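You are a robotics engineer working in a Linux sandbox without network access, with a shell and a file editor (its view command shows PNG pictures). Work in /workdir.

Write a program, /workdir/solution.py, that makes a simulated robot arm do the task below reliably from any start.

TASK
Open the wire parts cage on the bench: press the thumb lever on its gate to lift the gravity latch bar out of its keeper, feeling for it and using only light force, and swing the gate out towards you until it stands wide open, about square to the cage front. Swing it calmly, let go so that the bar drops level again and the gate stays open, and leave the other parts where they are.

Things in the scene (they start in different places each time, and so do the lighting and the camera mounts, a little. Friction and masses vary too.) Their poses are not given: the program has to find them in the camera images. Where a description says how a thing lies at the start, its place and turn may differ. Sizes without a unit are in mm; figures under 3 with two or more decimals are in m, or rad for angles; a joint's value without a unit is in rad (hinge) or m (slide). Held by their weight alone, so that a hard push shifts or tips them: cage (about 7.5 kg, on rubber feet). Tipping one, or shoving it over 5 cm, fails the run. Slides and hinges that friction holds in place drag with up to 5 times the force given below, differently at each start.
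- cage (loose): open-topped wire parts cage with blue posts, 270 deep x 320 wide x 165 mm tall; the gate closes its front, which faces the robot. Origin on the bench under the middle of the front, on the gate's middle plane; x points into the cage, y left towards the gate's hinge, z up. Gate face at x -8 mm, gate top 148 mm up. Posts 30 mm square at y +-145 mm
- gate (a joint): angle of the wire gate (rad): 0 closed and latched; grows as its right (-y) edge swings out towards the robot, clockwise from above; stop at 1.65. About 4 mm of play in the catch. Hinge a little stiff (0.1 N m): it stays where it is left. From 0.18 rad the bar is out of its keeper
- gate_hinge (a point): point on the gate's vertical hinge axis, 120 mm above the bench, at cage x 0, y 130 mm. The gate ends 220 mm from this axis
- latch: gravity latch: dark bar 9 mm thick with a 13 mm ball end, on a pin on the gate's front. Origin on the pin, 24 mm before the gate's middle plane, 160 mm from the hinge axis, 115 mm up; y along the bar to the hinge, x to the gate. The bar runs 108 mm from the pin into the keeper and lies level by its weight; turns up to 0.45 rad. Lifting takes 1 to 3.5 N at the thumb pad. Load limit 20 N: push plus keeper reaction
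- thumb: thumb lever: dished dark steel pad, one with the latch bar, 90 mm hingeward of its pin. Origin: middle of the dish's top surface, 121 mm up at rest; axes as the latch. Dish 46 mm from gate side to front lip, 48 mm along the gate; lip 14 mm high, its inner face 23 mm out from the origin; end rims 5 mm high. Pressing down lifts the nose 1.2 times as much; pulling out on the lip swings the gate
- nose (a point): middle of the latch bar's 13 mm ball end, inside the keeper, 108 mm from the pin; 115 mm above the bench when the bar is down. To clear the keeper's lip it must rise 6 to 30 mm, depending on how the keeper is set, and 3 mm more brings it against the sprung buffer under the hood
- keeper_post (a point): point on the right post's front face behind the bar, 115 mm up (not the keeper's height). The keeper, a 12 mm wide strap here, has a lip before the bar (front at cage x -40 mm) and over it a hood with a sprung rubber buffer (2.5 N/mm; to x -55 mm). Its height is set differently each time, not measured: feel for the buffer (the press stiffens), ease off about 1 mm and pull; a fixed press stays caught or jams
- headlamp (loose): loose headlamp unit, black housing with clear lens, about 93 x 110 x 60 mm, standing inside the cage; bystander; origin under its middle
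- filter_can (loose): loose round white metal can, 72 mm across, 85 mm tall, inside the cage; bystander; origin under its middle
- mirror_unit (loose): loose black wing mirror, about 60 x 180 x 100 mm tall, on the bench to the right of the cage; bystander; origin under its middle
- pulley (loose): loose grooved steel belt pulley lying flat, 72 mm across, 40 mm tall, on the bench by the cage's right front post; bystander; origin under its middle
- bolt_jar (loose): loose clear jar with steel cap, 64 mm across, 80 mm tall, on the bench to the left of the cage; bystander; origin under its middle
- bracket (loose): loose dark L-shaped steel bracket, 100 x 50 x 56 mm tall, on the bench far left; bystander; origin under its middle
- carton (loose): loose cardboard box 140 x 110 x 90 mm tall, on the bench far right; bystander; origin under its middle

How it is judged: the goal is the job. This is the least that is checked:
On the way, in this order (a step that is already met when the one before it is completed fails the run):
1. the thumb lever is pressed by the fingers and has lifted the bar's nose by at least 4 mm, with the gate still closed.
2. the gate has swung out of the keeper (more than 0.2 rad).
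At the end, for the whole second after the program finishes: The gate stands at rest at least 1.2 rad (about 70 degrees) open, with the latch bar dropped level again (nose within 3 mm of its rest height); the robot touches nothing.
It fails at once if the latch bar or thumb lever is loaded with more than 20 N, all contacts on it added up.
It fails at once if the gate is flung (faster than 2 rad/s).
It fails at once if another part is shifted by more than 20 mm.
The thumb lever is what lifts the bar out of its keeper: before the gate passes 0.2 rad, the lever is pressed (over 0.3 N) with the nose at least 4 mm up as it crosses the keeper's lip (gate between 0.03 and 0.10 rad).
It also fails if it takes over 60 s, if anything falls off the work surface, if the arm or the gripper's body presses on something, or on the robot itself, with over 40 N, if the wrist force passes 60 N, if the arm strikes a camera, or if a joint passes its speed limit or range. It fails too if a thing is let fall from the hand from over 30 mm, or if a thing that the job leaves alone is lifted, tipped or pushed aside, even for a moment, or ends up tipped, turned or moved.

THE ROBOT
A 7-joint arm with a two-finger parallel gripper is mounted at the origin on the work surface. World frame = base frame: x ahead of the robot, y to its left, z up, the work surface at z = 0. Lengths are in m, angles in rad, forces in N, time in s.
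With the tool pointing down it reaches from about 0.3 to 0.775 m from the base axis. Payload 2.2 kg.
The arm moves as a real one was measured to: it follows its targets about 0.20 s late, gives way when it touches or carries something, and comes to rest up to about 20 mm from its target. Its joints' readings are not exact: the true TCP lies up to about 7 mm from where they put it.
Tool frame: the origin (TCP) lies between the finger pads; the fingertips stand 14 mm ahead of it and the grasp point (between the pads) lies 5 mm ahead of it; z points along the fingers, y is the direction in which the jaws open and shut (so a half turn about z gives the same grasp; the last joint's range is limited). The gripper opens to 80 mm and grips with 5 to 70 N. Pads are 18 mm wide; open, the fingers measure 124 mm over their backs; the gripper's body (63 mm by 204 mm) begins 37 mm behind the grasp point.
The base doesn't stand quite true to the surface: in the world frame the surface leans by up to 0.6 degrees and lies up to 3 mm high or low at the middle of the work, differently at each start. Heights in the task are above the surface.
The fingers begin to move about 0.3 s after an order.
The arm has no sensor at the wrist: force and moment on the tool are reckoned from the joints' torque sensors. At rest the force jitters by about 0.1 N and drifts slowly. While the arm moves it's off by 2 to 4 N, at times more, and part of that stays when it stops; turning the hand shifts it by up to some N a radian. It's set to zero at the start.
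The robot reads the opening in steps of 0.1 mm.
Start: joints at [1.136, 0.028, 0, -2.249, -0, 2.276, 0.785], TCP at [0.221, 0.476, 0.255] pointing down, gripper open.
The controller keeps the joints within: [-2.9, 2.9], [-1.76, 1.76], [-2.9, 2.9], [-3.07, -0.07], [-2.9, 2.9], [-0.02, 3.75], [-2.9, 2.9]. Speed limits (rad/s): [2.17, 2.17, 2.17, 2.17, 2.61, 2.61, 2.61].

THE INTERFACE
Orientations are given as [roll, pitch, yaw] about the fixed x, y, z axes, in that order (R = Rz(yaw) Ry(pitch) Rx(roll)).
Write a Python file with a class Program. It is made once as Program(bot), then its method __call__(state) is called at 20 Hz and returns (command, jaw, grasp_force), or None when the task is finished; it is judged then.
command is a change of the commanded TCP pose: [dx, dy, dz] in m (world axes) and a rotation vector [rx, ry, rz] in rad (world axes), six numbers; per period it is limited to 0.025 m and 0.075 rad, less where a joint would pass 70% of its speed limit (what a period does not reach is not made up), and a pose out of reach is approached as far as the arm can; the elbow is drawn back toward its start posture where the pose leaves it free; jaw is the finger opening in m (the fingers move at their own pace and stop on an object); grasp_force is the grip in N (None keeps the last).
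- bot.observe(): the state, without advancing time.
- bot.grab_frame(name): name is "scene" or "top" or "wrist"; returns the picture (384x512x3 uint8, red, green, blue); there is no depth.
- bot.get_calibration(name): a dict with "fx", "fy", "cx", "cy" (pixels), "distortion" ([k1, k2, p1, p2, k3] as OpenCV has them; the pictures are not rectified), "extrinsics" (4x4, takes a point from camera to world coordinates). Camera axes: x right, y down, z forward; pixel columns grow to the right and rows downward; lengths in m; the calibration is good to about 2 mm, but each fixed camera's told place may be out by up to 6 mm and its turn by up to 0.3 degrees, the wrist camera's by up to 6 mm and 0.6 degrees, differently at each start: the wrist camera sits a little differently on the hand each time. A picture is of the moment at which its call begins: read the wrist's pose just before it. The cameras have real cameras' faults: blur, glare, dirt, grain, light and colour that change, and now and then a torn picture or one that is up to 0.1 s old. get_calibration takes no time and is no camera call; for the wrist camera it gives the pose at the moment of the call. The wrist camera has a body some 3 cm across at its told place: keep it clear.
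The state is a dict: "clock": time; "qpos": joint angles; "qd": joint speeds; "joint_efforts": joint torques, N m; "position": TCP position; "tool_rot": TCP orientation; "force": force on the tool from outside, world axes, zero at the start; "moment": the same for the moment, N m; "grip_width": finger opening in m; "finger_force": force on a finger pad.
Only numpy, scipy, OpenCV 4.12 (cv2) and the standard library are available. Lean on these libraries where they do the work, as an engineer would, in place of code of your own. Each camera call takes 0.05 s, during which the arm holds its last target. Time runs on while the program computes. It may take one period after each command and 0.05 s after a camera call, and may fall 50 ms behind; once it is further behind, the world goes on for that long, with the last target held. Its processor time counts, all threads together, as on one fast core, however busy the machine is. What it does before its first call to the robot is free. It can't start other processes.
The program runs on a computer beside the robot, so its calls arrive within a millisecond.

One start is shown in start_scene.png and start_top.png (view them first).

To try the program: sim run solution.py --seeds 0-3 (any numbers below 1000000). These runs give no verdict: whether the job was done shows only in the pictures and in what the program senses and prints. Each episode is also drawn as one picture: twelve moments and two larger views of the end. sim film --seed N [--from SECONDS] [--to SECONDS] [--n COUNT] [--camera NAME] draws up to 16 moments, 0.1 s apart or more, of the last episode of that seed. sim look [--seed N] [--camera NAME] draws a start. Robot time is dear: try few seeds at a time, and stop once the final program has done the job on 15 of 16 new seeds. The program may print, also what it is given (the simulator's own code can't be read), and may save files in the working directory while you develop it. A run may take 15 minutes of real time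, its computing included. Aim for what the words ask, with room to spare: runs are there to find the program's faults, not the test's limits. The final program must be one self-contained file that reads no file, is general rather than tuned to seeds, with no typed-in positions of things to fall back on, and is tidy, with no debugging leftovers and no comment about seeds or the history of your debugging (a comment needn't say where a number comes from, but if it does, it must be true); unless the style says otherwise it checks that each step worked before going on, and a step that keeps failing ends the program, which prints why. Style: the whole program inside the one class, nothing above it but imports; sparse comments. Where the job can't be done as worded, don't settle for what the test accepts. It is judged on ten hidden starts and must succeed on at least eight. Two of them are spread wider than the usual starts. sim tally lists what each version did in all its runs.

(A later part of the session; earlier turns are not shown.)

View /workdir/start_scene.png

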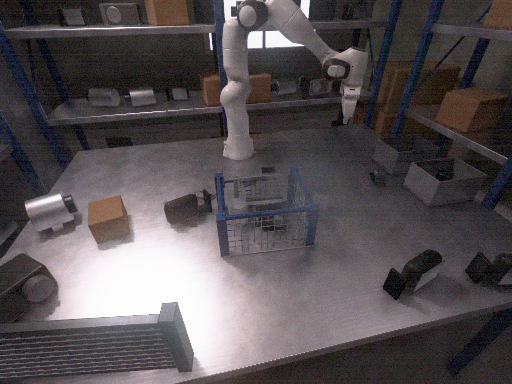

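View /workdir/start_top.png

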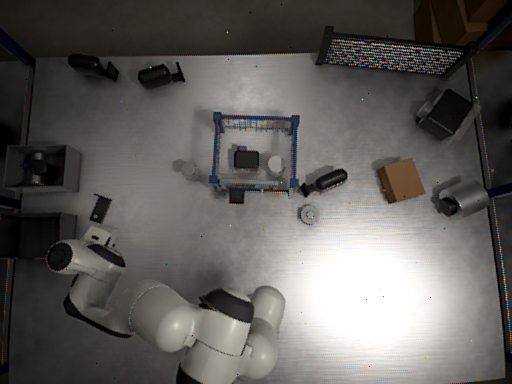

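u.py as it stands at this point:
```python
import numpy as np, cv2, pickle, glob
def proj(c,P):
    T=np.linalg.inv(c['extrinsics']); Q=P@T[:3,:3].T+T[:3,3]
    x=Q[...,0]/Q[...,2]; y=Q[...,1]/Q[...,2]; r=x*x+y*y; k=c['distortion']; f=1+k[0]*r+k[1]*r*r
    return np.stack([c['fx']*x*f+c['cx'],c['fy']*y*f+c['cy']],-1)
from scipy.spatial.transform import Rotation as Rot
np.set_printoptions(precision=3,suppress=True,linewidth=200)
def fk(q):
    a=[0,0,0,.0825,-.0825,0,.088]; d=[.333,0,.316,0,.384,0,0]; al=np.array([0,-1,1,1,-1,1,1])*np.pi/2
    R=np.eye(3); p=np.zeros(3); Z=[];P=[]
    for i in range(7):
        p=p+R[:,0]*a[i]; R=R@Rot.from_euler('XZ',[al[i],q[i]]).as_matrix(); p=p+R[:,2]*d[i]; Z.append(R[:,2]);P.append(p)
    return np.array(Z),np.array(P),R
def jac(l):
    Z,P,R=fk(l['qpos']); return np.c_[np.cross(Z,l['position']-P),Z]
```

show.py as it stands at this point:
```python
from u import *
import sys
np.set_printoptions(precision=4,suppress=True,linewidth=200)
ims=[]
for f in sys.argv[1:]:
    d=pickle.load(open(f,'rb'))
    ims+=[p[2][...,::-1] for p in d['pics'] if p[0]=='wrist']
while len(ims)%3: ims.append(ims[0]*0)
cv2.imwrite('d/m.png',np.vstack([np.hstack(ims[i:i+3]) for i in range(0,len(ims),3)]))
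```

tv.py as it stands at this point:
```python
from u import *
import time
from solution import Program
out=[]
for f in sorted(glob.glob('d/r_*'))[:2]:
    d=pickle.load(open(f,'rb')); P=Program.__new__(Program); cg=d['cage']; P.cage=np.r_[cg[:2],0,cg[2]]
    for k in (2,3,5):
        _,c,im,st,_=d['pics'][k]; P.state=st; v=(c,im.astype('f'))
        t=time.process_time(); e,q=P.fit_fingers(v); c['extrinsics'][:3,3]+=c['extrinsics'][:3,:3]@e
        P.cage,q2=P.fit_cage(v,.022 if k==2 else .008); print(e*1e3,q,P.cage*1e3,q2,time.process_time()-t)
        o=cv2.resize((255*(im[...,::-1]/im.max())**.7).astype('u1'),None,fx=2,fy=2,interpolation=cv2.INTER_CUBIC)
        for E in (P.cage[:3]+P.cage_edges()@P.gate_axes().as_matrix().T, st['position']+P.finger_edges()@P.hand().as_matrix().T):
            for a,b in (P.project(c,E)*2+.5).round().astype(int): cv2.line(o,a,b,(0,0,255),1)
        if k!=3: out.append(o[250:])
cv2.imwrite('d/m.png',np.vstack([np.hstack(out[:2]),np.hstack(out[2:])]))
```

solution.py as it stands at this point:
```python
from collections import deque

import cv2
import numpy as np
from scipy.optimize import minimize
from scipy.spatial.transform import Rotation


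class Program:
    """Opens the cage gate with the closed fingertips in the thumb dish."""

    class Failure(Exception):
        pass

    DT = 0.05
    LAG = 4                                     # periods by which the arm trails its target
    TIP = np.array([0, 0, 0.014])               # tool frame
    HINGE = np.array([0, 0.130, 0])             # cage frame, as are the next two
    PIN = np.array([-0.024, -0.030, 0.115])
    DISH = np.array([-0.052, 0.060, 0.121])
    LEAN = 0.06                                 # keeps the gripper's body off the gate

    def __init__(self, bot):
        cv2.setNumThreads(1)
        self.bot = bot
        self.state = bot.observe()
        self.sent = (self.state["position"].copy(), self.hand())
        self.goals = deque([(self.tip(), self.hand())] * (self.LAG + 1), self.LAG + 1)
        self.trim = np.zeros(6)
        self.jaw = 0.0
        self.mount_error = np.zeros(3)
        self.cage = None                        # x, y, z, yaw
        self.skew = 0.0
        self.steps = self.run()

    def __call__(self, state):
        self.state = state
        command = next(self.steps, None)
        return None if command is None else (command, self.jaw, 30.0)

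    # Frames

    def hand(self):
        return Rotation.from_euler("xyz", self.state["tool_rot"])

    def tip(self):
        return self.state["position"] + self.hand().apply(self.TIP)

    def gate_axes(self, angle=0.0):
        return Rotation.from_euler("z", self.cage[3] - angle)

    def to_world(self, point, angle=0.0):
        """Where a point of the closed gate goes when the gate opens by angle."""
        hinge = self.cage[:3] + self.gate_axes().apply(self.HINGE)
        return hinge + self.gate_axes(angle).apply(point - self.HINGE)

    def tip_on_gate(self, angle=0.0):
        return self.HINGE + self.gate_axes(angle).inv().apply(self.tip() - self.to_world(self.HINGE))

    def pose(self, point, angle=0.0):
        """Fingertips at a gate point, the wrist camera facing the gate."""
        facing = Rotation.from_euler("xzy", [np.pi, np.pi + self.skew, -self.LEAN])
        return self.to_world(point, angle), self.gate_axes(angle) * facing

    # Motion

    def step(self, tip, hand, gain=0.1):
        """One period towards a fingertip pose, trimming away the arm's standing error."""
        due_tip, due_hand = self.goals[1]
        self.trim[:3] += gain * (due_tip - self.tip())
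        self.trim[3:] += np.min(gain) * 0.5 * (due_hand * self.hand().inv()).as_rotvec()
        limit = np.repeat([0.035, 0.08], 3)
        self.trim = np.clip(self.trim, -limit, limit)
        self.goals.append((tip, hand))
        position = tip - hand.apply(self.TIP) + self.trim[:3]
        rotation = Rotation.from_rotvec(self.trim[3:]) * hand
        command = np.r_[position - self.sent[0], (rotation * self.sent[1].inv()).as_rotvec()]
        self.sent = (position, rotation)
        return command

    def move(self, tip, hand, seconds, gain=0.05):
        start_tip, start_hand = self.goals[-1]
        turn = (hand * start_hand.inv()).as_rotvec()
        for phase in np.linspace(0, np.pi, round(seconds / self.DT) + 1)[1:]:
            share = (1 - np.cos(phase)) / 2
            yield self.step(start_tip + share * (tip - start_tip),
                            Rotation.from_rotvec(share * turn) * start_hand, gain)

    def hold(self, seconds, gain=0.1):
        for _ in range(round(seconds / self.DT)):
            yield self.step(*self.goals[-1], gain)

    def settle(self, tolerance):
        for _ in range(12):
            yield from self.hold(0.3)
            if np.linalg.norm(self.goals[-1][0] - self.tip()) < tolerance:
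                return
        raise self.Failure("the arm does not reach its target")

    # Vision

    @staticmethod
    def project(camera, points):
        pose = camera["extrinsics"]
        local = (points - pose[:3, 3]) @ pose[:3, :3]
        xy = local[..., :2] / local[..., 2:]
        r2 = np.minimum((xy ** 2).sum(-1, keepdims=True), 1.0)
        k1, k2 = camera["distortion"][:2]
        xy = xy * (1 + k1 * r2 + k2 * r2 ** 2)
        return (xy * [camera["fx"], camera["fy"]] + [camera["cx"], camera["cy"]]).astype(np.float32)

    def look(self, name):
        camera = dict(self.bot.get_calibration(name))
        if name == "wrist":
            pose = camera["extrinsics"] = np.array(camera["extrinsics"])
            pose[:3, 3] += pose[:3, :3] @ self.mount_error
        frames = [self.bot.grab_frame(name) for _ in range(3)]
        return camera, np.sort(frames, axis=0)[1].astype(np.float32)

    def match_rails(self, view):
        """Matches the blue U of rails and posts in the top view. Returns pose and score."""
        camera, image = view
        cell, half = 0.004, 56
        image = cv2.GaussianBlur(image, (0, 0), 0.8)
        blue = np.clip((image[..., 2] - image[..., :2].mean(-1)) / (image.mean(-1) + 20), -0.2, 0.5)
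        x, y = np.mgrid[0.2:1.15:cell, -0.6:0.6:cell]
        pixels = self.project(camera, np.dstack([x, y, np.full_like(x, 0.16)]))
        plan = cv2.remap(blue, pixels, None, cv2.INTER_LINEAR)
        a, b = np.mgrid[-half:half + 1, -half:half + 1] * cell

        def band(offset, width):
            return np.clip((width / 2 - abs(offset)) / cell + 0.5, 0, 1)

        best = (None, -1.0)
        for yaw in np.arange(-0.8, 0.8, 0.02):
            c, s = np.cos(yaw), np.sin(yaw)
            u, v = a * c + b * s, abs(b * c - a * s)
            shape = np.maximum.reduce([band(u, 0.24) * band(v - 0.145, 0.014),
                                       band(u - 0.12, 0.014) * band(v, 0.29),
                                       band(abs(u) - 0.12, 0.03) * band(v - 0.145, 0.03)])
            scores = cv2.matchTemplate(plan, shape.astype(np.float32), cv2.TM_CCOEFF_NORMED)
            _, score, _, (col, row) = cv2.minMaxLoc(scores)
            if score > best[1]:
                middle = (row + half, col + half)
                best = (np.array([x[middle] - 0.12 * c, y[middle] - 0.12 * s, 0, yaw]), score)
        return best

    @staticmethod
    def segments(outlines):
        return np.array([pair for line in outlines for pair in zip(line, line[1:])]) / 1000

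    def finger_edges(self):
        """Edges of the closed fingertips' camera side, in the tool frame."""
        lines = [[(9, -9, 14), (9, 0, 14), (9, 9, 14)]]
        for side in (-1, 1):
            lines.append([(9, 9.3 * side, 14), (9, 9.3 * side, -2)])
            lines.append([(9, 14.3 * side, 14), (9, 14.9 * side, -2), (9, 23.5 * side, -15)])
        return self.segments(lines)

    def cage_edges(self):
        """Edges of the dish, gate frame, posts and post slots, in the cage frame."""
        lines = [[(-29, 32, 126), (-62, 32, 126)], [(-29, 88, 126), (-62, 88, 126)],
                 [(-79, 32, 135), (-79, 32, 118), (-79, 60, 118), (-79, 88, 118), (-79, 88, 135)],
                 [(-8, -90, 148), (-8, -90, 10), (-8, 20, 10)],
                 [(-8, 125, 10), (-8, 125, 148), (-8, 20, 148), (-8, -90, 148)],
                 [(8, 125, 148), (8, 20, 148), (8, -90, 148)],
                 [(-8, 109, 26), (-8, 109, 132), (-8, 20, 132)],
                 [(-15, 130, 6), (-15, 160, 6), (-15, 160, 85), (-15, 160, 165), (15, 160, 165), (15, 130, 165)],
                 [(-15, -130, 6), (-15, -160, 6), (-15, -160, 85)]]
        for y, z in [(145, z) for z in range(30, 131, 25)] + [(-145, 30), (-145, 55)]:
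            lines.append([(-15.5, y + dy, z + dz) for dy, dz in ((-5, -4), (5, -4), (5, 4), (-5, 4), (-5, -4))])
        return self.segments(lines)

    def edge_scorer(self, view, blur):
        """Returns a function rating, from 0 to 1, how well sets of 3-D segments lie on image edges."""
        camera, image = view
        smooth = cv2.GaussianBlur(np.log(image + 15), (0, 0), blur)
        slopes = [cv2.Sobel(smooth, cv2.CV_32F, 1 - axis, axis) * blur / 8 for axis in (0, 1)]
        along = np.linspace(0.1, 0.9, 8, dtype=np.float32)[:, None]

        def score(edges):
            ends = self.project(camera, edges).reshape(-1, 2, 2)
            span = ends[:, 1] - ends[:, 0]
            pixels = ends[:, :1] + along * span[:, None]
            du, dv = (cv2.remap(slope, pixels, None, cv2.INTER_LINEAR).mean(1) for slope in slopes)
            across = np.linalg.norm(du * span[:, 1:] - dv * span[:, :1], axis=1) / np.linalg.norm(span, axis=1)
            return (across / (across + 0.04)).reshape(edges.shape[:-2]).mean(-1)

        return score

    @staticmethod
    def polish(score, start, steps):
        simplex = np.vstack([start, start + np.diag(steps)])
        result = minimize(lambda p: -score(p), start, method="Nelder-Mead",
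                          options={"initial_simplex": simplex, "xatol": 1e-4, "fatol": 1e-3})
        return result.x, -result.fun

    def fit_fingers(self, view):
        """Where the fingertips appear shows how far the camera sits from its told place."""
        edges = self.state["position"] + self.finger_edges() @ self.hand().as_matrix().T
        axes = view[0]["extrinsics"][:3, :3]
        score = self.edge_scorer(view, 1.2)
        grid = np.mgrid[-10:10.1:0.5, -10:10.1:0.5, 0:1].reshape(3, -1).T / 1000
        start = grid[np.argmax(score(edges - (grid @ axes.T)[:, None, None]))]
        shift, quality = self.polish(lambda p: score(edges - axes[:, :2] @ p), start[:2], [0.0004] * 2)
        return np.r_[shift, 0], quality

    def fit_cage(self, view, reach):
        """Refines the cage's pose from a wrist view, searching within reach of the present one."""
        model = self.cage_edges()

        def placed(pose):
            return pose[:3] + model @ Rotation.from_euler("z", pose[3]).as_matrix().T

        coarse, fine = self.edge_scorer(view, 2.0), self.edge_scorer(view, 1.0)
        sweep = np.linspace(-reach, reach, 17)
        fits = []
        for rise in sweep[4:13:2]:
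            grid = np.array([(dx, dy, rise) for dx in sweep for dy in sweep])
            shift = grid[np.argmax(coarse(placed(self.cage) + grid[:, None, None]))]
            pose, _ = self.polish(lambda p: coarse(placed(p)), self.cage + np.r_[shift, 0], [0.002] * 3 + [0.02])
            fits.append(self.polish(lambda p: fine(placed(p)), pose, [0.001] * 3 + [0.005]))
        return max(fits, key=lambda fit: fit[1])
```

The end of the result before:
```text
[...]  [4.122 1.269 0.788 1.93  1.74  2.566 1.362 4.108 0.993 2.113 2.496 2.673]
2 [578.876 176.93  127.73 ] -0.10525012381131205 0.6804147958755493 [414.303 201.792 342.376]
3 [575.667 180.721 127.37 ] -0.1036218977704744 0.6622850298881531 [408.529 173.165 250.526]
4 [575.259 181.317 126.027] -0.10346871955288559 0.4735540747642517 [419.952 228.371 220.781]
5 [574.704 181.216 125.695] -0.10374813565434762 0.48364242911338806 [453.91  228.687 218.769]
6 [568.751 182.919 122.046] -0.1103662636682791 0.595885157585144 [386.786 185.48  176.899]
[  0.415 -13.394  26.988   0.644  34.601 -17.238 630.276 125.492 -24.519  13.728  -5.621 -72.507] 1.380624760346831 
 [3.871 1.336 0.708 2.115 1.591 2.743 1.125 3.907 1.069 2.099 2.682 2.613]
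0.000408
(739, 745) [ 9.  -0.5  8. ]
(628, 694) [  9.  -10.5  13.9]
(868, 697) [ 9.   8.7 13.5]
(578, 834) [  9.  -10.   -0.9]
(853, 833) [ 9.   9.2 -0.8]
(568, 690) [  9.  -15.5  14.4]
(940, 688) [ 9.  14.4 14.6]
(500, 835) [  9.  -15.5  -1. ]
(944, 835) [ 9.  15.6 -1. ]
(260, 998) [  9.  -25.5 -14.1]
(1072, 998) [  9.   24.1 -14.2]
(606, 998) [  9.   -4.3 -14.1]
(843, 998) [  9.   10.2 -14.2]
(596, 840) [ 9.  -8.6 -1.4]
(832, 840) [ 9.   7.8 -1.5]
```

```bash
cd /workdir; python3 - <<'E'
s=open('solution.py').read()
s=s.replace("[(9, 9.3 * side, 14), (9, 9.3 * side, -2)]","[(9, 9.6 * side, 14), (9, 9.6 * side, -0.6), (9, 0, -0.6)]")
s=s.replace("[(9, 14.3 * side, 14), (9, 14.9 * side, -2), (9, 23.5 * side, -15)]","[(9, 15 * side, 14), (9, 15.5 * side, -0.7), (9, 24.8 * side, -13.8)]")
s=s.replace("[(-8, -90, 148), (-8, -90, 10), (-8, 20, 10)]","[(-8, -90, 148), (-8, -90, 14)]")
s=s.replace("""        shift, quality = self.polish(lambda p: score(edges - axes[:, :2] @ p), start[:2], [0.0004] * 2)
        return np.r_[shift, 0], quality
""","""        return self.polish(lambda shift: score(edges - axes @ shift), start, [0.0004, 0.0004, 0.001])
""").replace("np.mgrid[-10:10.1:0.5, -10:10.1:0.5, 0:1]","np.mgrid[-12:12.1:0.5, -12:12.1:0.5, -6:7:3]")
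open('solution.py','w').write(s)
E
cat > dbg.txt <<'E'


import pickle, time
Core=Program
class Program(Core):
    def __init__(s,bot):
        s.log=[]; s.pics=[]; s.tag=''; s.angle=0.; super().__init__(bot)
    def look(s,n):
        v=super().look(n); s.pics.append((n,v[0],v[1].astype('u1'),s.state,s.tag)); return v
    def fit_fingers(s,v):
        r=super().fit_fingers(v); print('fingers',(r[0]*1e3).round(1),round(r[1],2)); return r
    def fit_cage(s,v,reach):
        r=super().fit_cage(v,reach); print('cage',(r[0]*1e3).round(1),round(r[1],2),'t',s.state['clock']); return r
    def match_rails(s,v):
        r=super().match_rails(v); print('rails',(r[0]*1e3).round(1),round(r[1],2)); return r
    def __call__(s,st):
        r=super().__call__(st)
        g=s.steps; names=[]
        while g is not None and hasattr(g,'gi_code'): names.append(g.gi_code.co_name); g=g.gi_yieldfrom
        if s.cage is not None:
            s.log.append(dict(st,tag='/'.join(names[1:3]),tip=s.tip(),goal=s.goals[-1][0],trim=s.trim.copy(),angle=s.angle,g=s.tip_on_gate(s.angle),f=s.gate_axes(s.angle).inv().apply(st['force'])))
        if r is None:
            f='d/s_%d.pkl'%(time.time_ns()//10**6%10**8); print(f)
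            pickle.dump(dict(log=s.log,pics=s.pics,cage=s.cage),open(f,'wb'))
        return r
E
cat > p2.txt <<'E'
    def run(s):
        s.cage,_=s.match_rails(s.look('top'))
        yield from s.move(*s.pose(np.array([-.075,.02,.26])),3.5,0)
        yield from s.hold(.3,0); yield from s.settle(.004); yield from s.hold(.2,0)
        s.mount_error,_=s.fit_fingers(s.look('wrist'))
        s.cage,_=s.fit_cage(s.look('wrist'),.028)
        yield from s.move(*s.pose(np.array([-.05,.06,.16])),1.5); yield from s.settle(.002); yield from s.hold(.2,0)
        s.cage,_=s.fit_cage(s.look('wrist'),.008)
        g=np.array([-.058,.06,.132])
        yield from s.move(*s.pose(g),1); yield from s.settle(.001); s.look('wrist')
        F=[s.state['force'][2]]
        while g[2]>.08:
            g[2]-=.0002; yield s.step(*s.pose(g),np.array([.05,.05,0])); F.append(s.state['force'][2])
            if F[-1]-np.median(F[-50:])>5: break
        yield from s.hold(1.5,0); s.look('wrist')
        for i in range(80):
            g[2]+=.0002; yield s.step(*s.pose(g),0)
        yield from s.hold(1,0); s.look('wrist')
        for i in range(80):
            g[2]-=.0002; yield s.step(*s.pose(g),0)
        yield from s.hold(.5,0)
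E
cat solution.py dbg.txt p2.txt > probe.py; sim run probe.py --seeds 0-1
cat > pl.py <<'E'
from u import *
import sys
def plot(t,ys,title,W=900,H=260):
    im=np.full((H,W,3),255,'u1'); lo=min(y.min() for y in ys); hi=max(y.max() for y in ys)+1e-6
    X=lambda v:(45+(v-t[0])/(t[-1]-t[0])*(W-50)); Y=lambda v:(H-15-(v-lo)/(hi-lo)*(H-30))
    st=min([k for k in (.1,.2,.5,1,2,5,10,20,50,100) if (hi-lo)/k<12])
    for v in np.arange(np.ceil(lo/st)*st,hi,st): cv2.line(im,(45,int(Y(v))),(W,int(Y(v))),(225,)*3); cv2.putText(im,'%g'%round(v,2),(2,int(Y(v))+4),0,.4,(0,0,0))
    for v in range(int(t[0])+1,int(t[-1])+1): cv2.line(im,(int(X(v)),0),(int(X(v)),H),(225,)*3); cv2.putText(im,str(v),(int(X(v)),H-2),0,.35,(0,0,0))
    for y,c in zip(ys,[(0,0,220),(0,160,0),(220,0,0),(0,0,0)]): cv2.polylines(im,[np.c_[X(t),Y(y)].astype('i4')],False,c,1,cv2.LINE_AA)
    cv2.putText(im,title,(50,12),0,.45,(0,0,0)); return im
cols=[]
for f in sys.argv[1:]:
    d=pickle.load(open(f,'rb')); L=d['log']; I=[i for i,l in enumerate(L) if l['g'][2]<.136]; L=L[I[0]:I[-1]]
    A=lambda k:np.array([l[k] for l in L]); t=A('clock'); g=A('g')*1e3; F=A('f'); F=F-F[:15].mean(0)
    e=Rot.from_euler('z',(d['cage'][3]-A('angle'))[:,None]).inv().apply(A('tip')-A('goal')-A('trim'))*1e3
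    cols.append(np.vstack([plot(t,[g[:,2]],f+' z'),plot(t,[g[:,0]+60,g[:,1]-60,A('angle')*10],'x+60 (r), y-60 (g), angle*10'),plot(t,list(F.T),'force rgb'),plot(t,list(e.T),'meas - cmd')]))
cv2.imwrite('d/p.png',np.hstack(cols))
E
python3 pl.py $(ls d/s_*|tail -2); python3 show.py $(ls d/s_*|tail -2)
```

View /workdir/d/p.png

View /workdir/d/m.png

```text
seed 0: stopped at 4.97 s: the program stopped with an error, or used up its computing time (4.97 s, 0.07 s of it while the program computed)
  peaks (forces smoothed over 0.04 s; joint_speed as a share of its limit): {'wrist_N': 0.43, 'joint_speed': 0.55}
  printed:
    Traceback (most recent call last):
      File "/workdir/probe.py", line 239, in __call__
        r=super().__call__(st)
      File "/workdir/probe.py", line 38, in __call__
        command = next(self.steps, None)
      File "/workdir/probe.py", line 252, in run
        s.mount_error,_=s.fit_fingers(s.look('wrist'))
                        ~~~~~~~~~~~~~^^^^^^^^^^^^^^^^^
      File "/workdir/probe.py", line 233, in fit_fingers
        r=super().fit_fingers(v); print('fingers',(r[0]*1e3).round(1),round(r[1],2)); return r
      File "/workdir/probe.py", line 204, in fit_fingers
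        start = grid[np.argmax(score(edges - (grid @ axes.T)[:, None, None]))]
                               ~~~~~^^^^^^^^^^^^^^^^^^^^^^^^^^^^^^^^^^^^^^^^
      File "/workdir/probe.py", line 185, in score
        du, dv = (cv2.remap(slope, pixels, None, cv2.INTER_LINEAR).mean(1) for slope in slopes)
        ^^^^^^
      File "/workdir/probe.py", line 185, in <genexpr>
        du, dv = (cv2.remap(slope, pixels, None, cv2.INTER_LINEAR).mean(1) for slope in slopes)
                  ~~~~~~~~~^^^^^^^^^^^^^^^^^^^^^^^^^^^^^^^^^^^^^^^
    cv2.error: OpenCV(4.12.0) /io/opencv/modules/imgproc/src/imgwarp.cpp:1713: error: (-215:Assertion failed) dst.cols < SHRT_MAX && dst.rows < SHRT_MAX && src.cols < SHRT_MAX && src.rows < SHRT_MAX in function 'remap'
    
    rails [586.4  16.2   0.  200. ] 0.87
seed 1: stopped at 4.99 s: the program stopped with an error, or used up its computing time (4.99 s, 0.09 s of it while the program computed)
  peaks (forces smoothed over 0.04 s; joint_speed as a share of its limit): {'wrist_N': 0.4, 'joint_speed': 0.47}
  printed:
    Traceback (most recent call last):
      File "/workdir/probe.py", line 239, in __call__
        r=super().__call__(st)
      File "/workdir/probe.py", line 38, in __call__
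        command = next(self.steps, None)
      File "/workdir/probe.py", line 252, in run
        s.mount_error,_=s.fit_fingers(s.look('wrist'))
                        ~~~~~~~~~~~~~^^^^^^^^^^^^^^^^^
      File "/workdir/probe.py", line 233, in fit_fingers
        r=super().fit_fingers(v); print('fingers',(r[0]*1e3).round(1),round(r[1],2)); return r
      File "/workdir/probe.py", line 204, in fit_fingers
        start = grid[np.argmax(score(edges - (grid @ axes.T)[:, None, None]))]
                               ~~~~~^^^^^^^^^^^^^^^^^^^^^^^^^^^^^^^^^^^^^^^^
      File "/workdir/probe.py", line 185, in score
        du, dv = (cv2.remap(slope, pixels, None, cv2.INTER_LINEAR).mean(1) for slope in slopes)
        ^^^^^^
      File "/workdir/probe.py", line 185, in <genexpr>
        du, dv = (cv2.remap(slope, pixels, None, cv2.INTER_LINEAR).mean(1) for slope in slopes)
                  ~~~~~~~~~^^^^^^^^^^^^^^^^^^^^^^^^^^^^^^^^^^^^^^^
    cv2.error: OpenCV(4.12.0) /io/opencv/modules/imgproc/src/imgwarp.cpp:1713: error: (-215:Assertion failed) dst.cols < SHRT_MAX && dst.rows < SHRT_MAX && src.cols < SHRT_MAX && src.rows < SHRT_MAX in function 'remap'
    
    rails [ 604.6  128.     0.  -100. ] 0.79
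seed 0 drawn, picture: /workdir/pics/film_5_0.png
seed 1 drawn, picture: /workdir/pics/film_5_1.png
2 run
ls: cannot access 'd/s_*': No such file or directory
Traceback (most recent call last):
  File "/workdir/pl.py", line 17, in <module>
    cv2.imwrite('d/p.png',np.hstack(cols))
                          ~~~~~~~~~^^^^^^
ValueError: need at least one array to concatenate
ls: cannot access 'd/s_*': No such file or directory
Traceback (most recent call last):
  File "/workdir/show.py", line 9, in <module>
    cv2.imwrite('d/m.png',np.vstack([np.hstack(ims[i:i+3]) for i in range(0,len(ims),3)]))
                          ~~~~~~~~~^^^^^^^^^^^^^^^^^^^^^^^^^^^^^^^^^^^^^^^^^^^^^^^^^^^^^^
ValueError: need at least one array to concatenate
```

```text
The path /workdir/d/p.png does not exist. Please provide a valid path.
```

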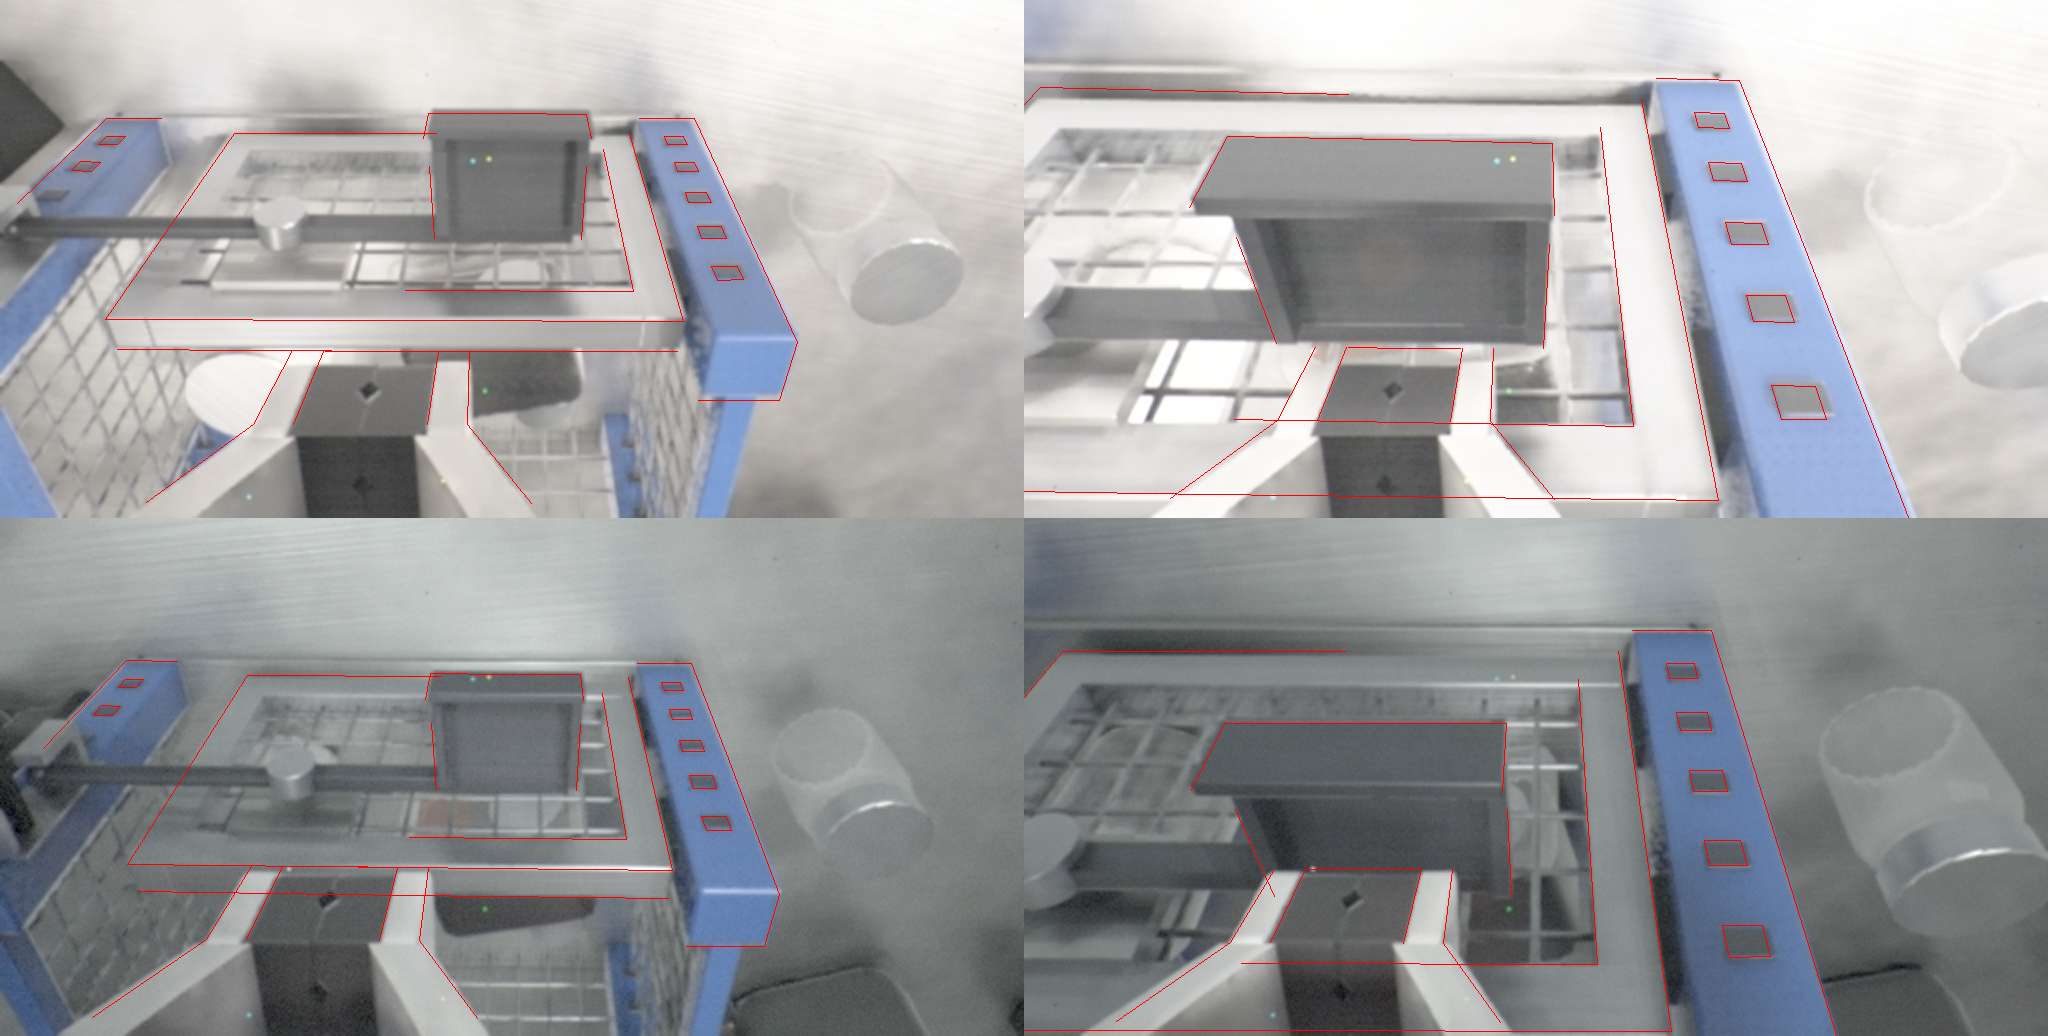

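```bash
cd /workdir; python3 - <<'E'
s=open('solution.py').read()
s=s.replace("""        start = grid[np.argmax(score(edges - (grid @ axes.T)[:, None, None]))]
""","""        scores = [score(edges - (part @ axes.T)[:, None, None]) for part in np.array_split(grid, 10)]
        start = grid[np.argmax(np.concatenate(scores))]
""")
open('solution.py','w').write(s)
E
python3 tv.py && cat solution.py dbg.txt p2.txt > probe.py && sim run probe.py --seeds 0-1; python3 pl.py $(ls d/s_*|tail -2); python3 show.py $(ls d/s_*|tail -2)
```

View /workdir/d/p.png

View /workdir/d/m.png

```text
[-1.261 -6.554  1.728] 0.8134530782699585 [588.249   9.747   2.773 189.78 ] 0.6697241067886353 0.4701520370000001
[-1.278 -6.318  2.595] 0.7910895347595215 [586.203  11.679   3.762 196.555] 0.6143784523010254 0.4647941240000002
[-1.338 -6.088  2.451] 0.8227196931838989 [583.343  13.121   4.297 177.789] 0.4571937322616577 0.509839232
[ 4.697 -4.744  3.294] 0.8007572293281555 [ 622.409  116.661    1.309 -105.376] 0.6870015859603882 0.42526686000000025
[ 5.795 -5.622 -0.994] 0.7895200848579407 [ 616.761  121.856    3.495 -103.964] 0.6623902320861816 0.4816506890000003
[ 5.26  -4.935  0.555] 0.8147650957107544 [ 617.264  121.768    1.086 -104.484] 0.4758676290512085 0.442962858
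seed 0: ran (37.93 s, 0.38 s of it while the program computed)
  peaks (forces smoothed over 0.04 s; joint_speed as a share of its limit): {'wrist_N': 14.85, 'joint_speed': 0.55}
  printed:
    rails [586.4  16.2   0.  200. ] 0.87
    fingers [-1.2 -6.6  1.3] 0.77
    cage [587.    8.1   4.5 192.7] 0.64 t 4.8167
    cage [583.1  11.4   3.9 180.5] 0.46 t 9.425
    d/s_15167999.pkl
seed 1: ran (37.61 s, 0.36 s of it while the program computed)
  peaks (forces smoothed over 0.04 s; joint_speed as a share of its limit): {'wrist_N': 20.09, 'joint_speed': 0.47}
  printed:
    rails [ 604.6  128.     0.  -100. ] 0.79
    fingers [ 4.2 -4.3  4.7] 0.8
    cage [ 624.6  114.2   -3.8 -107.7] 0.67 t 4.8417
    cage [ 619.4  117.2   -1.7 -113.2] 0.48 t 9.0833
    d/s_15168028.pkl
seed 0 drawn, picture: /workdir/pics/film_7_0.png
seed 1 drawn, picture: /workdir/pics/film_7_1.png
2 run
Traceback (most recent call last):
  File "/workdir/pl.py", line 15, in <module>
    e=Rot.from_euler('z',(d['cage'][3]-A('angle'))[:,None]).inv().apply(A('tip')-A('goal')-A('trim'))*1e3
                                                                        ~~~~~~~~~~~~~~~~~~^~~~~~~~~~
ValueError: operands could not be broadcast together with shapes (507,3) (507,6)
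```

```text
The path /workdir/d/p.png does not exist. Please provide a valid path.
```

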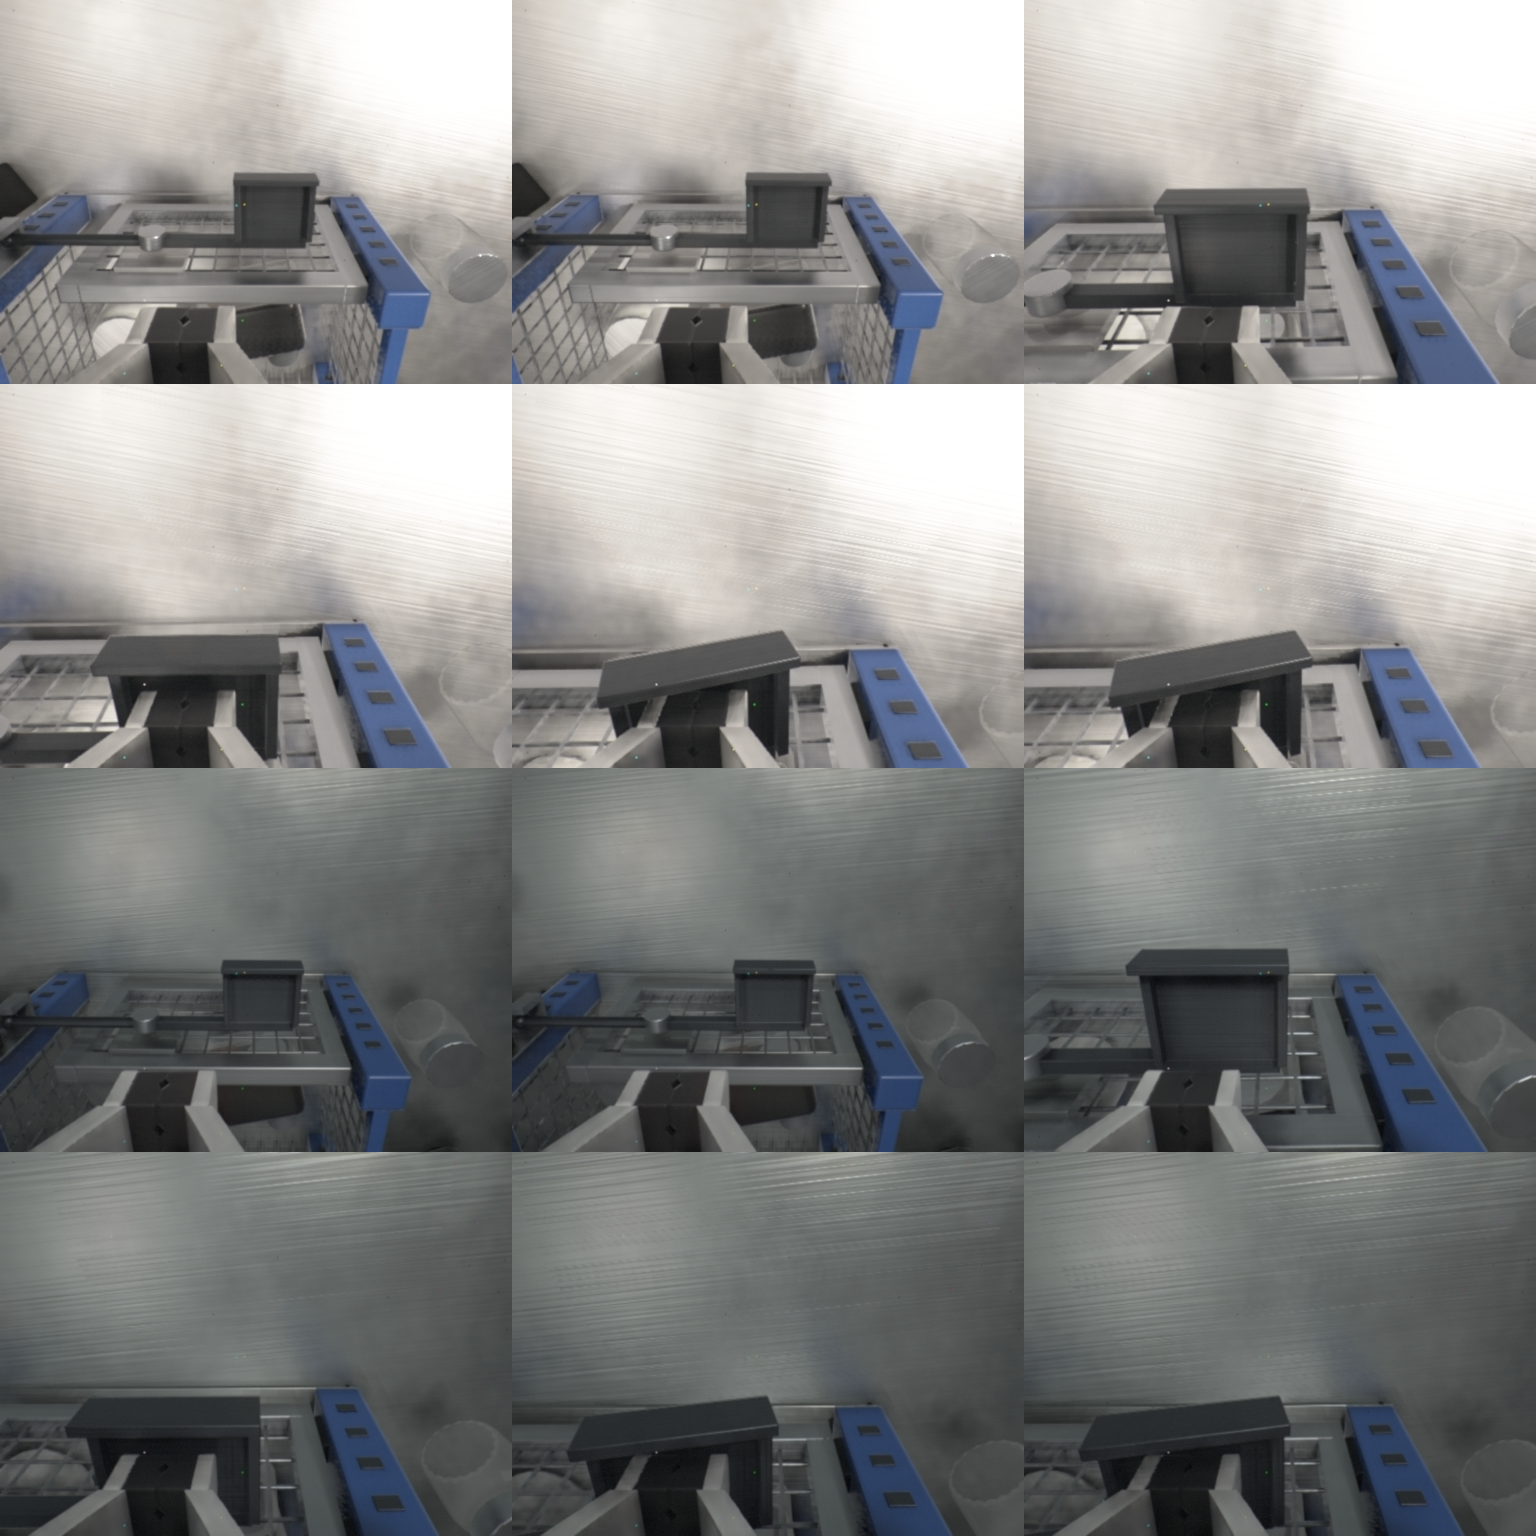

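```bash
cd /workdir; sed -i "s/-A('trim'))/-A('trim')[:,:3])/" pl.py; python3 pl.py $(ls d/s_*|tail -2)
```

View /workdir/d/p.png

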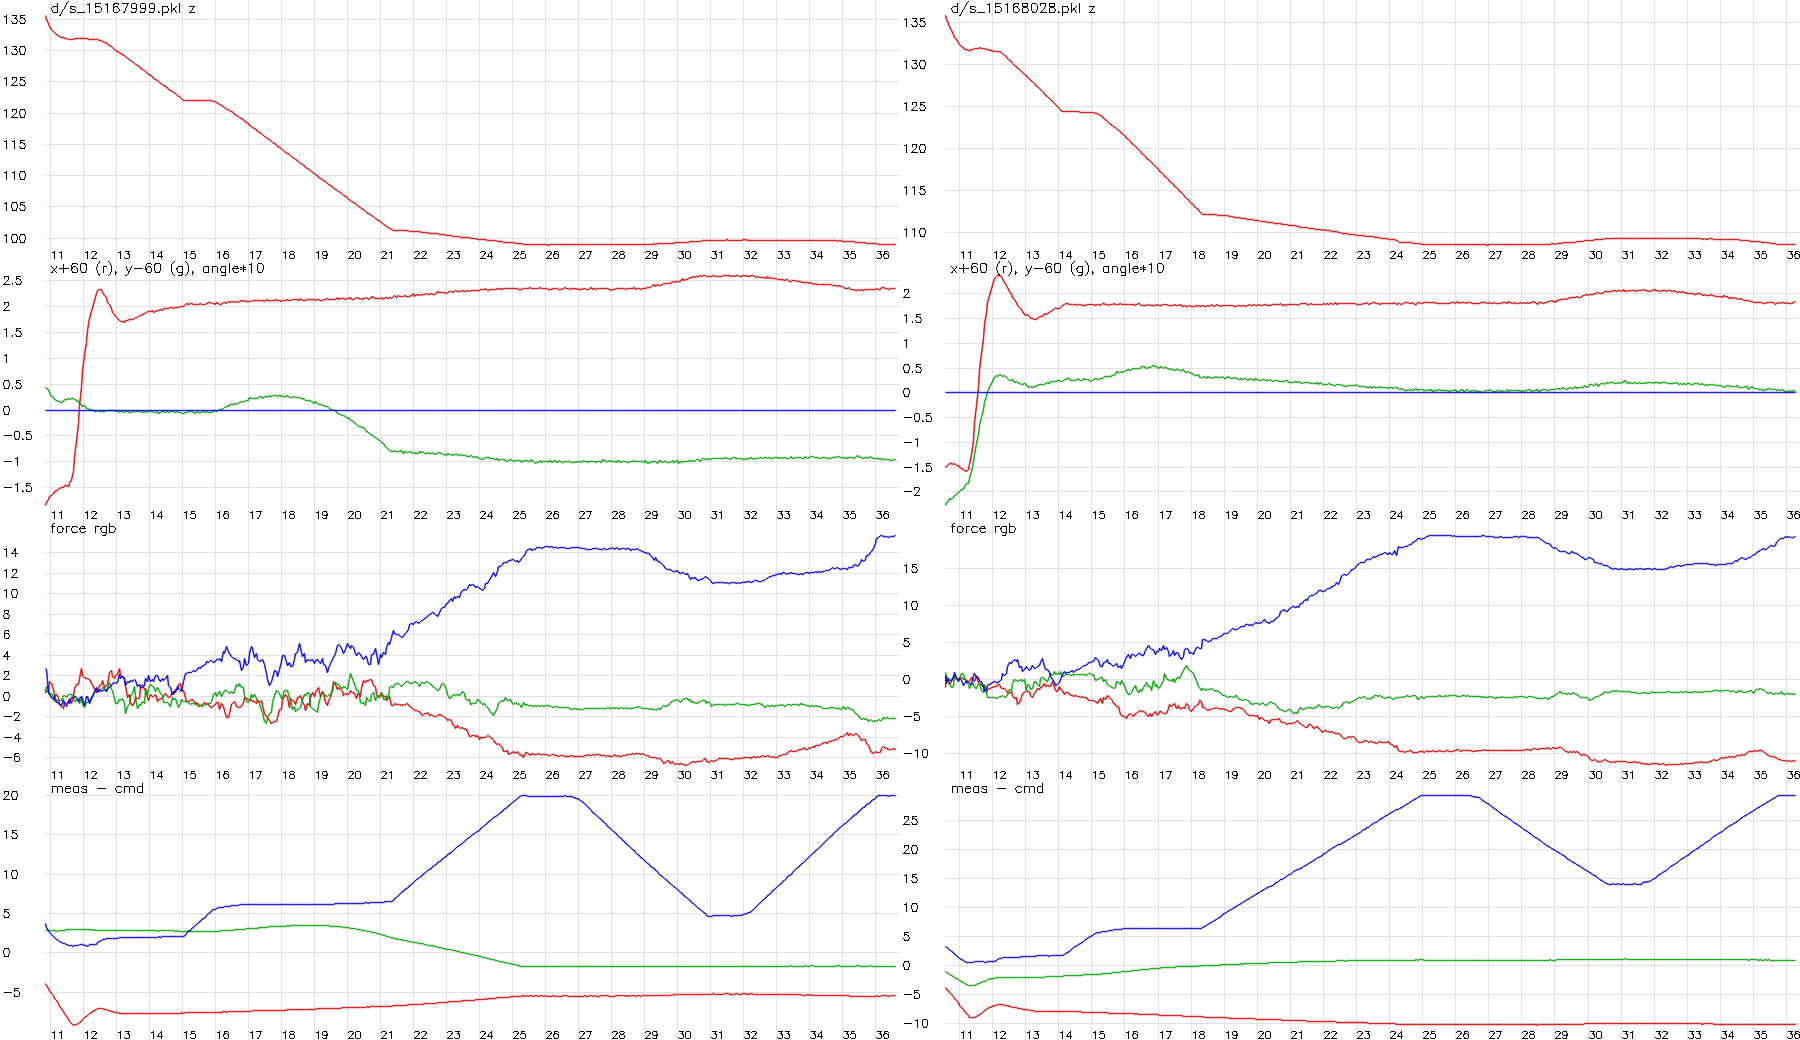

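```bash
cd /workdir; python3 -c "
from u import *
for f in sorted(glob.glob('d/r_*')):
  L=pickle.load(open(f,'rb'))['log'][2:190]
  E=np.array([np.linalg.pinv(jac(l).T)@np.r_[l['cp']-l['position'],(Rot.from_rotvec(l['cR'])*Rot.from_euler('xyz',l['tool_rot']).inv()).as_rotvec()] for l in L]); V=np.array([l['qd'] for l in L])
  for j in range(7):
    m=abs(V[:,j])>.01; A=np.c_[V[m,j],np.sign(V[m,j]),np.ones(m.sum())]; x=np.linalg.lstsq(A,E[m,j])[0]; print(j+1,x*1e3,np.std(A@x-E[m,j])*1e3,(V[m,j]>0).sum(),(V[m,j]<0).sum())
L=pickle.load(open(sorted(glob.glob('d/s_*'))[0],'rb'))['log']
print(jac(L[300]).T,L[300]['qpos'])
for l in L[60:260:4]: print(round(l['clock'],2),l['tag'],(l['tip']-l['goal'])*1e3,l['trim']*1e3,l['qd']*1e3)
"
```

```text
1 [97.422  8.602 14.889] 13.09596816007878 4 139
2 [184.27   25.94  -14.827] 8.456064698910374 94 35
3 [139.532   6.93  -19.026] 15.06838929791248 101 51
4 [294.126   7.565  -3.323] 9.882005464290845 37 63
5 [164.74   15.665  -2.266] 23.238624964729787 69 46
6 [198.051  18.616  18.616] 11.449909349697544 88 0
7 [170.654   1.924 -20.957] 13.147936746603262 39 102
1 [127.343   5.081   7.836] 7.123786002253486 13 124
2 [210.506  19.601 -10.417] 10.78677835955743 82 27
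3 [154.333  -1.75  -13.565] 4.563691715420743 73 55
4 [189.581  17.677  -3.38 ] 7.4526692557707985 56 53
5 [110.528  20.14  -17.022] 8.38892230107924 28 75
6 [202.58   22.742   8.972] 9.855929033653316 70 1
7 [182.349  25.631  11.593] 11.056642804143117 43 81
[[-0.06  -0.192 -0.064  0.482 -0.002  0.199  0.   ]
 [ 0.515 -0.027  0.544  0.058  0.018  0.02   0.   ]
 [ 0.    -0.518 -0.003  0.37   0.     0.1    0.   ]
 [ 0.    -0.138  0.21   0.117  0.517  0.102  0.059]
 [ 0.     0.99   0.029 -0.993  0.057 -0.995  0.01 ]
 [ 1.     0.     0.977  0.005 -0.854 -0.004 -0.998]] [ 0.139  0.214 -0.023 -2.381  0.018  2.654 -2.434]
3.22 move [-25.977  23.376  -0.308] [0. 0. 0. 0. 0. 0.] [-218.904  176.311  -35.693  176.031  134.962   -0.739 -940.836]
3.42 move [-20.74   16.577  -0.515] [0. 0. 0. 0. 0. 0.] [-192.837  164.505    0.545  155.22   128.867    0.32  -709.168]
3.62 move [-14.402   7.291  -0.891] [0. 0. 0. 0. 0. 0.] [-175.948  115.082   51.563  108.495   90.605    0.837 -442.667]
3.82 hold [-9.22   0.748 -1.074] [0. 0. 0. 0. 0. 0.] [-175.77    56.105  153.4     43.177   41.441   -1.242 -150.288]
4.02 settle/hold [-7.816  0.819 -1.41 ] [ 0.782 -0.082  0.141  0.595 -0.894  0.503] [-155.184   17.67   169.392    8.076   19.412   -0.913  -24.435]
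4.22 settle/hold [-7.326  1.481 -1.327] [ 3.819 -0.614  0.718  3.056 -4.478  2.159] [-153.618   18.294  147.947   20.141   40.718    0.783  -40.232]
4.42 settle/hold [-5.179  0.847 -0.457] [ 6.254 -1.076  1.039  5.178 -7.769  3.469] [-147.381   32.047  132.262   36.707   44.647    0.344  -51.749]
4.62 hold [-2.821  0.125 -0.003] [ 7.436 -1.21   1.087  6.508 -9.979  4.283] [-134.057   31.282  126.961   29.179   35.402    0.121  -38.846]
4.82 move [-1.392 -0.151  0.22 ] [  7.503  -1.208   1.089   6.699 -10.324   4.379] [-124.897   18.931  122.441   10.821   16.674   -0.481  -16.668]
5.53 move [-2.114 -2.339  5.996] [  7.695  -1.187   1.141   7.513 -11.744   4.729] [-65.993   8.809  72.973   1.452  19.078   9.296  -8.21 ]
5.72 move [-3.051 -5.531 16.375] [  7.86   -1.138   0.799   8.207 -13.052   5.058] [-88.138  86.74  114.418   0.314  47.962  96.587  -4.235]
5.92 move [-2.75  -7.658 24.1  ] [  7.841  -1.005  -0.213   8.793 -14.118   5.317] [-68.53  186.236 125.431   1.245  73.386 182.589   0.204]
6.12 move [-1.739 -8.14  26.273] [  7.548  -0.878  -1.505   9.365 -15.087   5.33 ] [-57.694 245.221 127.213  -6.637  83.628 242.691  -0.352]
6.33 move [-1.212 -7.347 22.904] [  7.123  -0.791  -2.602   9.948 -16.069   4.964] [-51.27  253.851 122.6    -7.489  80.99  252.705  -0.5  ]
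6.53 move [-0.646 -5.449 15.697] [  6.733  -0.717  -3.268  10.531 -17.091   4.195] [-49.334 221.135 110.537   0.825  61.327 215.534   1.294]
6.72 move [-0.044 -2.73   5.852] [  6.461  -0.64   -3.412  11.101 -18.13    3.051] [-52.065 148.507  91.182  -1.571  32.489 146.134   0.328]
6.92 settle/hold [ 0.648 -0.445 -2.527] [  6.191  -0.512  -2.706  12.076 -19.94    0.497] [-55.995  48.224  66.65    1.112  -0.686  53.536   0.431]
7.12 settle/hold [ 1.162 -0.344 -3.588] [  5.809  -0.398  -1.291  13.028 -21.821  -2.575] [-56.157  -0.643  51.607   0.194  -0.474  12.634  -1.298]
7.33 settle/hold [ 1.53  -0.543 -3.529] [  5.241  -0.199   0.126  13.625 -23.349  -5.441] [-50.988   0.16   49.239   0.156  -0.93    8.271  -1.614]
7.53 settle/hold [ 1.675 -0.224 -3.553] [  4.591  -0.049   1.547  13.881 -24.713  -8.061] [-43.788   0.082  47.124   0.656   0.987   4.797  17.509]
7.72 settle/hold [ 1.77   0.269 -3.568] [  3.902  -0.084   2.98   13.799 -25.988 -10.092] [-40.824   0.508  39.791  -0.087  -0.432   3.114  18.933]
7.92 settle/hold [ 1.853  0.601 -3.313] [  3.179  -0.286   4.373  13.387 -27.183 -11.473] [-38.201  -7.942  38.051  -0.834   0.629   0.869  14.643]
8.12 settle/hold [ 2.277  0.797 -1.936] [  2.343  -0.58    5.378  12.612 -28.051 -12.288] [-35.454 -16.018  35.178  -1.166   0.039   1.27   11.245]
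8.32 settle/hold [ 2.714  0.892 -0.513] [  1.315  -0.928   5.78   11.462 -28.391 -12.635] [-34.155 -10.349  32.269   1.588   0.886   1.234   8.915]
8.53 settle/hold [2.959 0.969 0.262] [  0.162  -1.308   5.775  10.003 -28.383 -12.61 ] [-32.384  -4.387  29.623  -0.823  -0.146  -0.648   6.5  ]
8.72 settle/hold [2.957 1.006 0.44 ] [ -1.03   -1.71    5.619   8.313 -28.261 -12.311] [-29.116  -3.353  26.922  -6.8    -1.383  -0.341   3.931]
8.93 settle/hold [2.04  0.948 0.18 ] [ -2.004  -2.097   5.508   6.434 -28.282 -11.78 ] [-26.791  -8.337  27.122 -15.96   -0.107   0.446   2.885]
9.12 settle/hold [0.921 0.785 0.077] [ -2.536  -2.44    5.471   4.427 -28.541 -11.104] [-23.154 -11.118  22.59  -14.876 -17.286  -0.755  10.487]
9.32 hold [0.147 0.396 0.14 ] [ -2.604  -2.511   5.463   3.945 -28.63  -10.936] [-23.021  -7.617  19.82   -8.984 -18.48   -1.363  10.869]
9.78 move [0.418 0.108 1.797] [ -2.582  -2.554   5.43    3.35  -28.783 -10.716] [-3.462 -0.05   1.867 -0.254 -1.864  1.319  2.337]
9.98 move [ 2.033 -0.383  7.305] [ -2.52   -2.602   5.325   2.587 -29.06  -10.433] [-15.714   0.622  19.99  -28.494  -9.79   22.203  16.818]
10.18 move [ 2.492 -0.865 12.596] [ -2.392  -2.609   4.775   1.877 -29.394 -10.2  ] [-11.558   0.067  22.676 -88.892  -8.02   95.12   28.9  ]
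10.38 move [ 0.487 -1.002 14.501] [ -2.014  -2.563   3.649   1.209 -29.571 -10.018] [  -8.732    6.827   22.791 -106.466   -5.925  123.173   34.493]
10.58 move [-2.208 -0.703 11.006] [ -1.33   -2.497   2.219   0.599 -29.584  -9.872] [ -6.791  52.708  18.45  -61.391  -5.34  114.652  27.718]
10.78 settle/hold [-3.863 -0.304  4.651] [  0.056  -2.386   0.336  -0.272 -29.597  -9.61 ] [-10.732  50.291  16.083  -5.778  -8.076  52.803  14.65 ]
10.98 settle/hold [-3.676 -0.332  1.812] [  1.563  -2.271  -0.731  -1.072 -29.609  -9.26 ] [-13.788  21.504  12.166  -0.362 -10.21   25.01    6.681]
11.18 settle/hold [-3.534 -0.466  0.597] [  2.994  -2.098  -1.121  -1.703 -29.514  -8.912] [-11.172   9.903  11.467   0.05   -8.839  13.001   8.271]
11.38 settle/hold [-3.474 -0.468  0.026] [  4.386  -1.908  -1.207  -2.204 -29.347  -8.621] [-10.287   5.747  11.234   0.342  -8.21    5.357   4.092]
11.58 settle/hold [-3.392 -0.405 -0.225] [  5.758  -1.743  -1.145  -2.603 -29.141  -8.402] [-9.32   2.425 10.178  1.988 -8.138  1.008  5.194]
11.78 settle/hold [-2.603 -0.294 -0.146] [  6.955  -1.61   -1.068  -2.925 -28.847  -8.245] [-10.263  11.523   8.004  19.473  -4.732   0.087   3.755]
11.98 settle/hold [-1.222 -0.147 -0.039] [  7.648  -1.532  -1.047  -3.204 -28.304  -8.12 ] [-8.66  12.544  8.206 17.123 -5.78  -1.469  2.639]
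12.18  [-0.237 -0.03   0.026] [  7.868  -1.506  -1.012  -3.385 -27.791  -8.045] [-8.716  8.438  6.961 10.253 -5.009  1.798  3.788]
12.53  [0.319 0.025 0.593] [  7.808  -1.511  -1.012  -3.385 -27.791  -8.045] [-4.71   2.202  6.912  1.11  -2.272  0.619  1.119]
12.73  [0.085 0.013 0.786] [  7.771  -1.515  -1.012  -3.385 -27.791  -8.045] [-7.056  7.163  7.164 -0.366 -1.917  0.48   2.293]
12.93  [-0.144 -0.045  0.824] [  7.784  -1.512  -1.012  -3.385 -27.791  -8.045] [-6.303  8.432  8.03   2.61  -2.395 -3.556  1.097]
13.13  [-0.28  -0.078  0.911] [  7.831  -1.497  -1.012  -3.385 -27.791  -8.045] [-8.751  8.438  6.494  1.843 -1.574  2.006  2.028]
13.33  [-0.255 -0.072  0.957] [  7.886  -1.481  -1.012  -3.385 -27.791  -8.045] [-5.666  7.442  4.407 -0.83  -2.257  8.136  0.42 ]
13.53  [-0.216 -0.075  0.969] [  7.932  -1.464  -1.012  -3.385 -27.791  -8.045] [-5.888 11.995  6.939  2.434 -1.636  9.267  2.488]
13.73  [-0.167 -0.056  0.964] [  7.97   -1.451  -1.012  -3.385 -27.791  -8.045] [-5.93   9.827  3.508  0.706 -3.679  8.947  1.689]
13.93  [-0.096 -0.051  0.989] [  7.995  -1.438  -1.012  -3.385 -27.791  -8.045] [-6.051  8.328  5.01   0.176 -1.096  9.389  2.   ]
```

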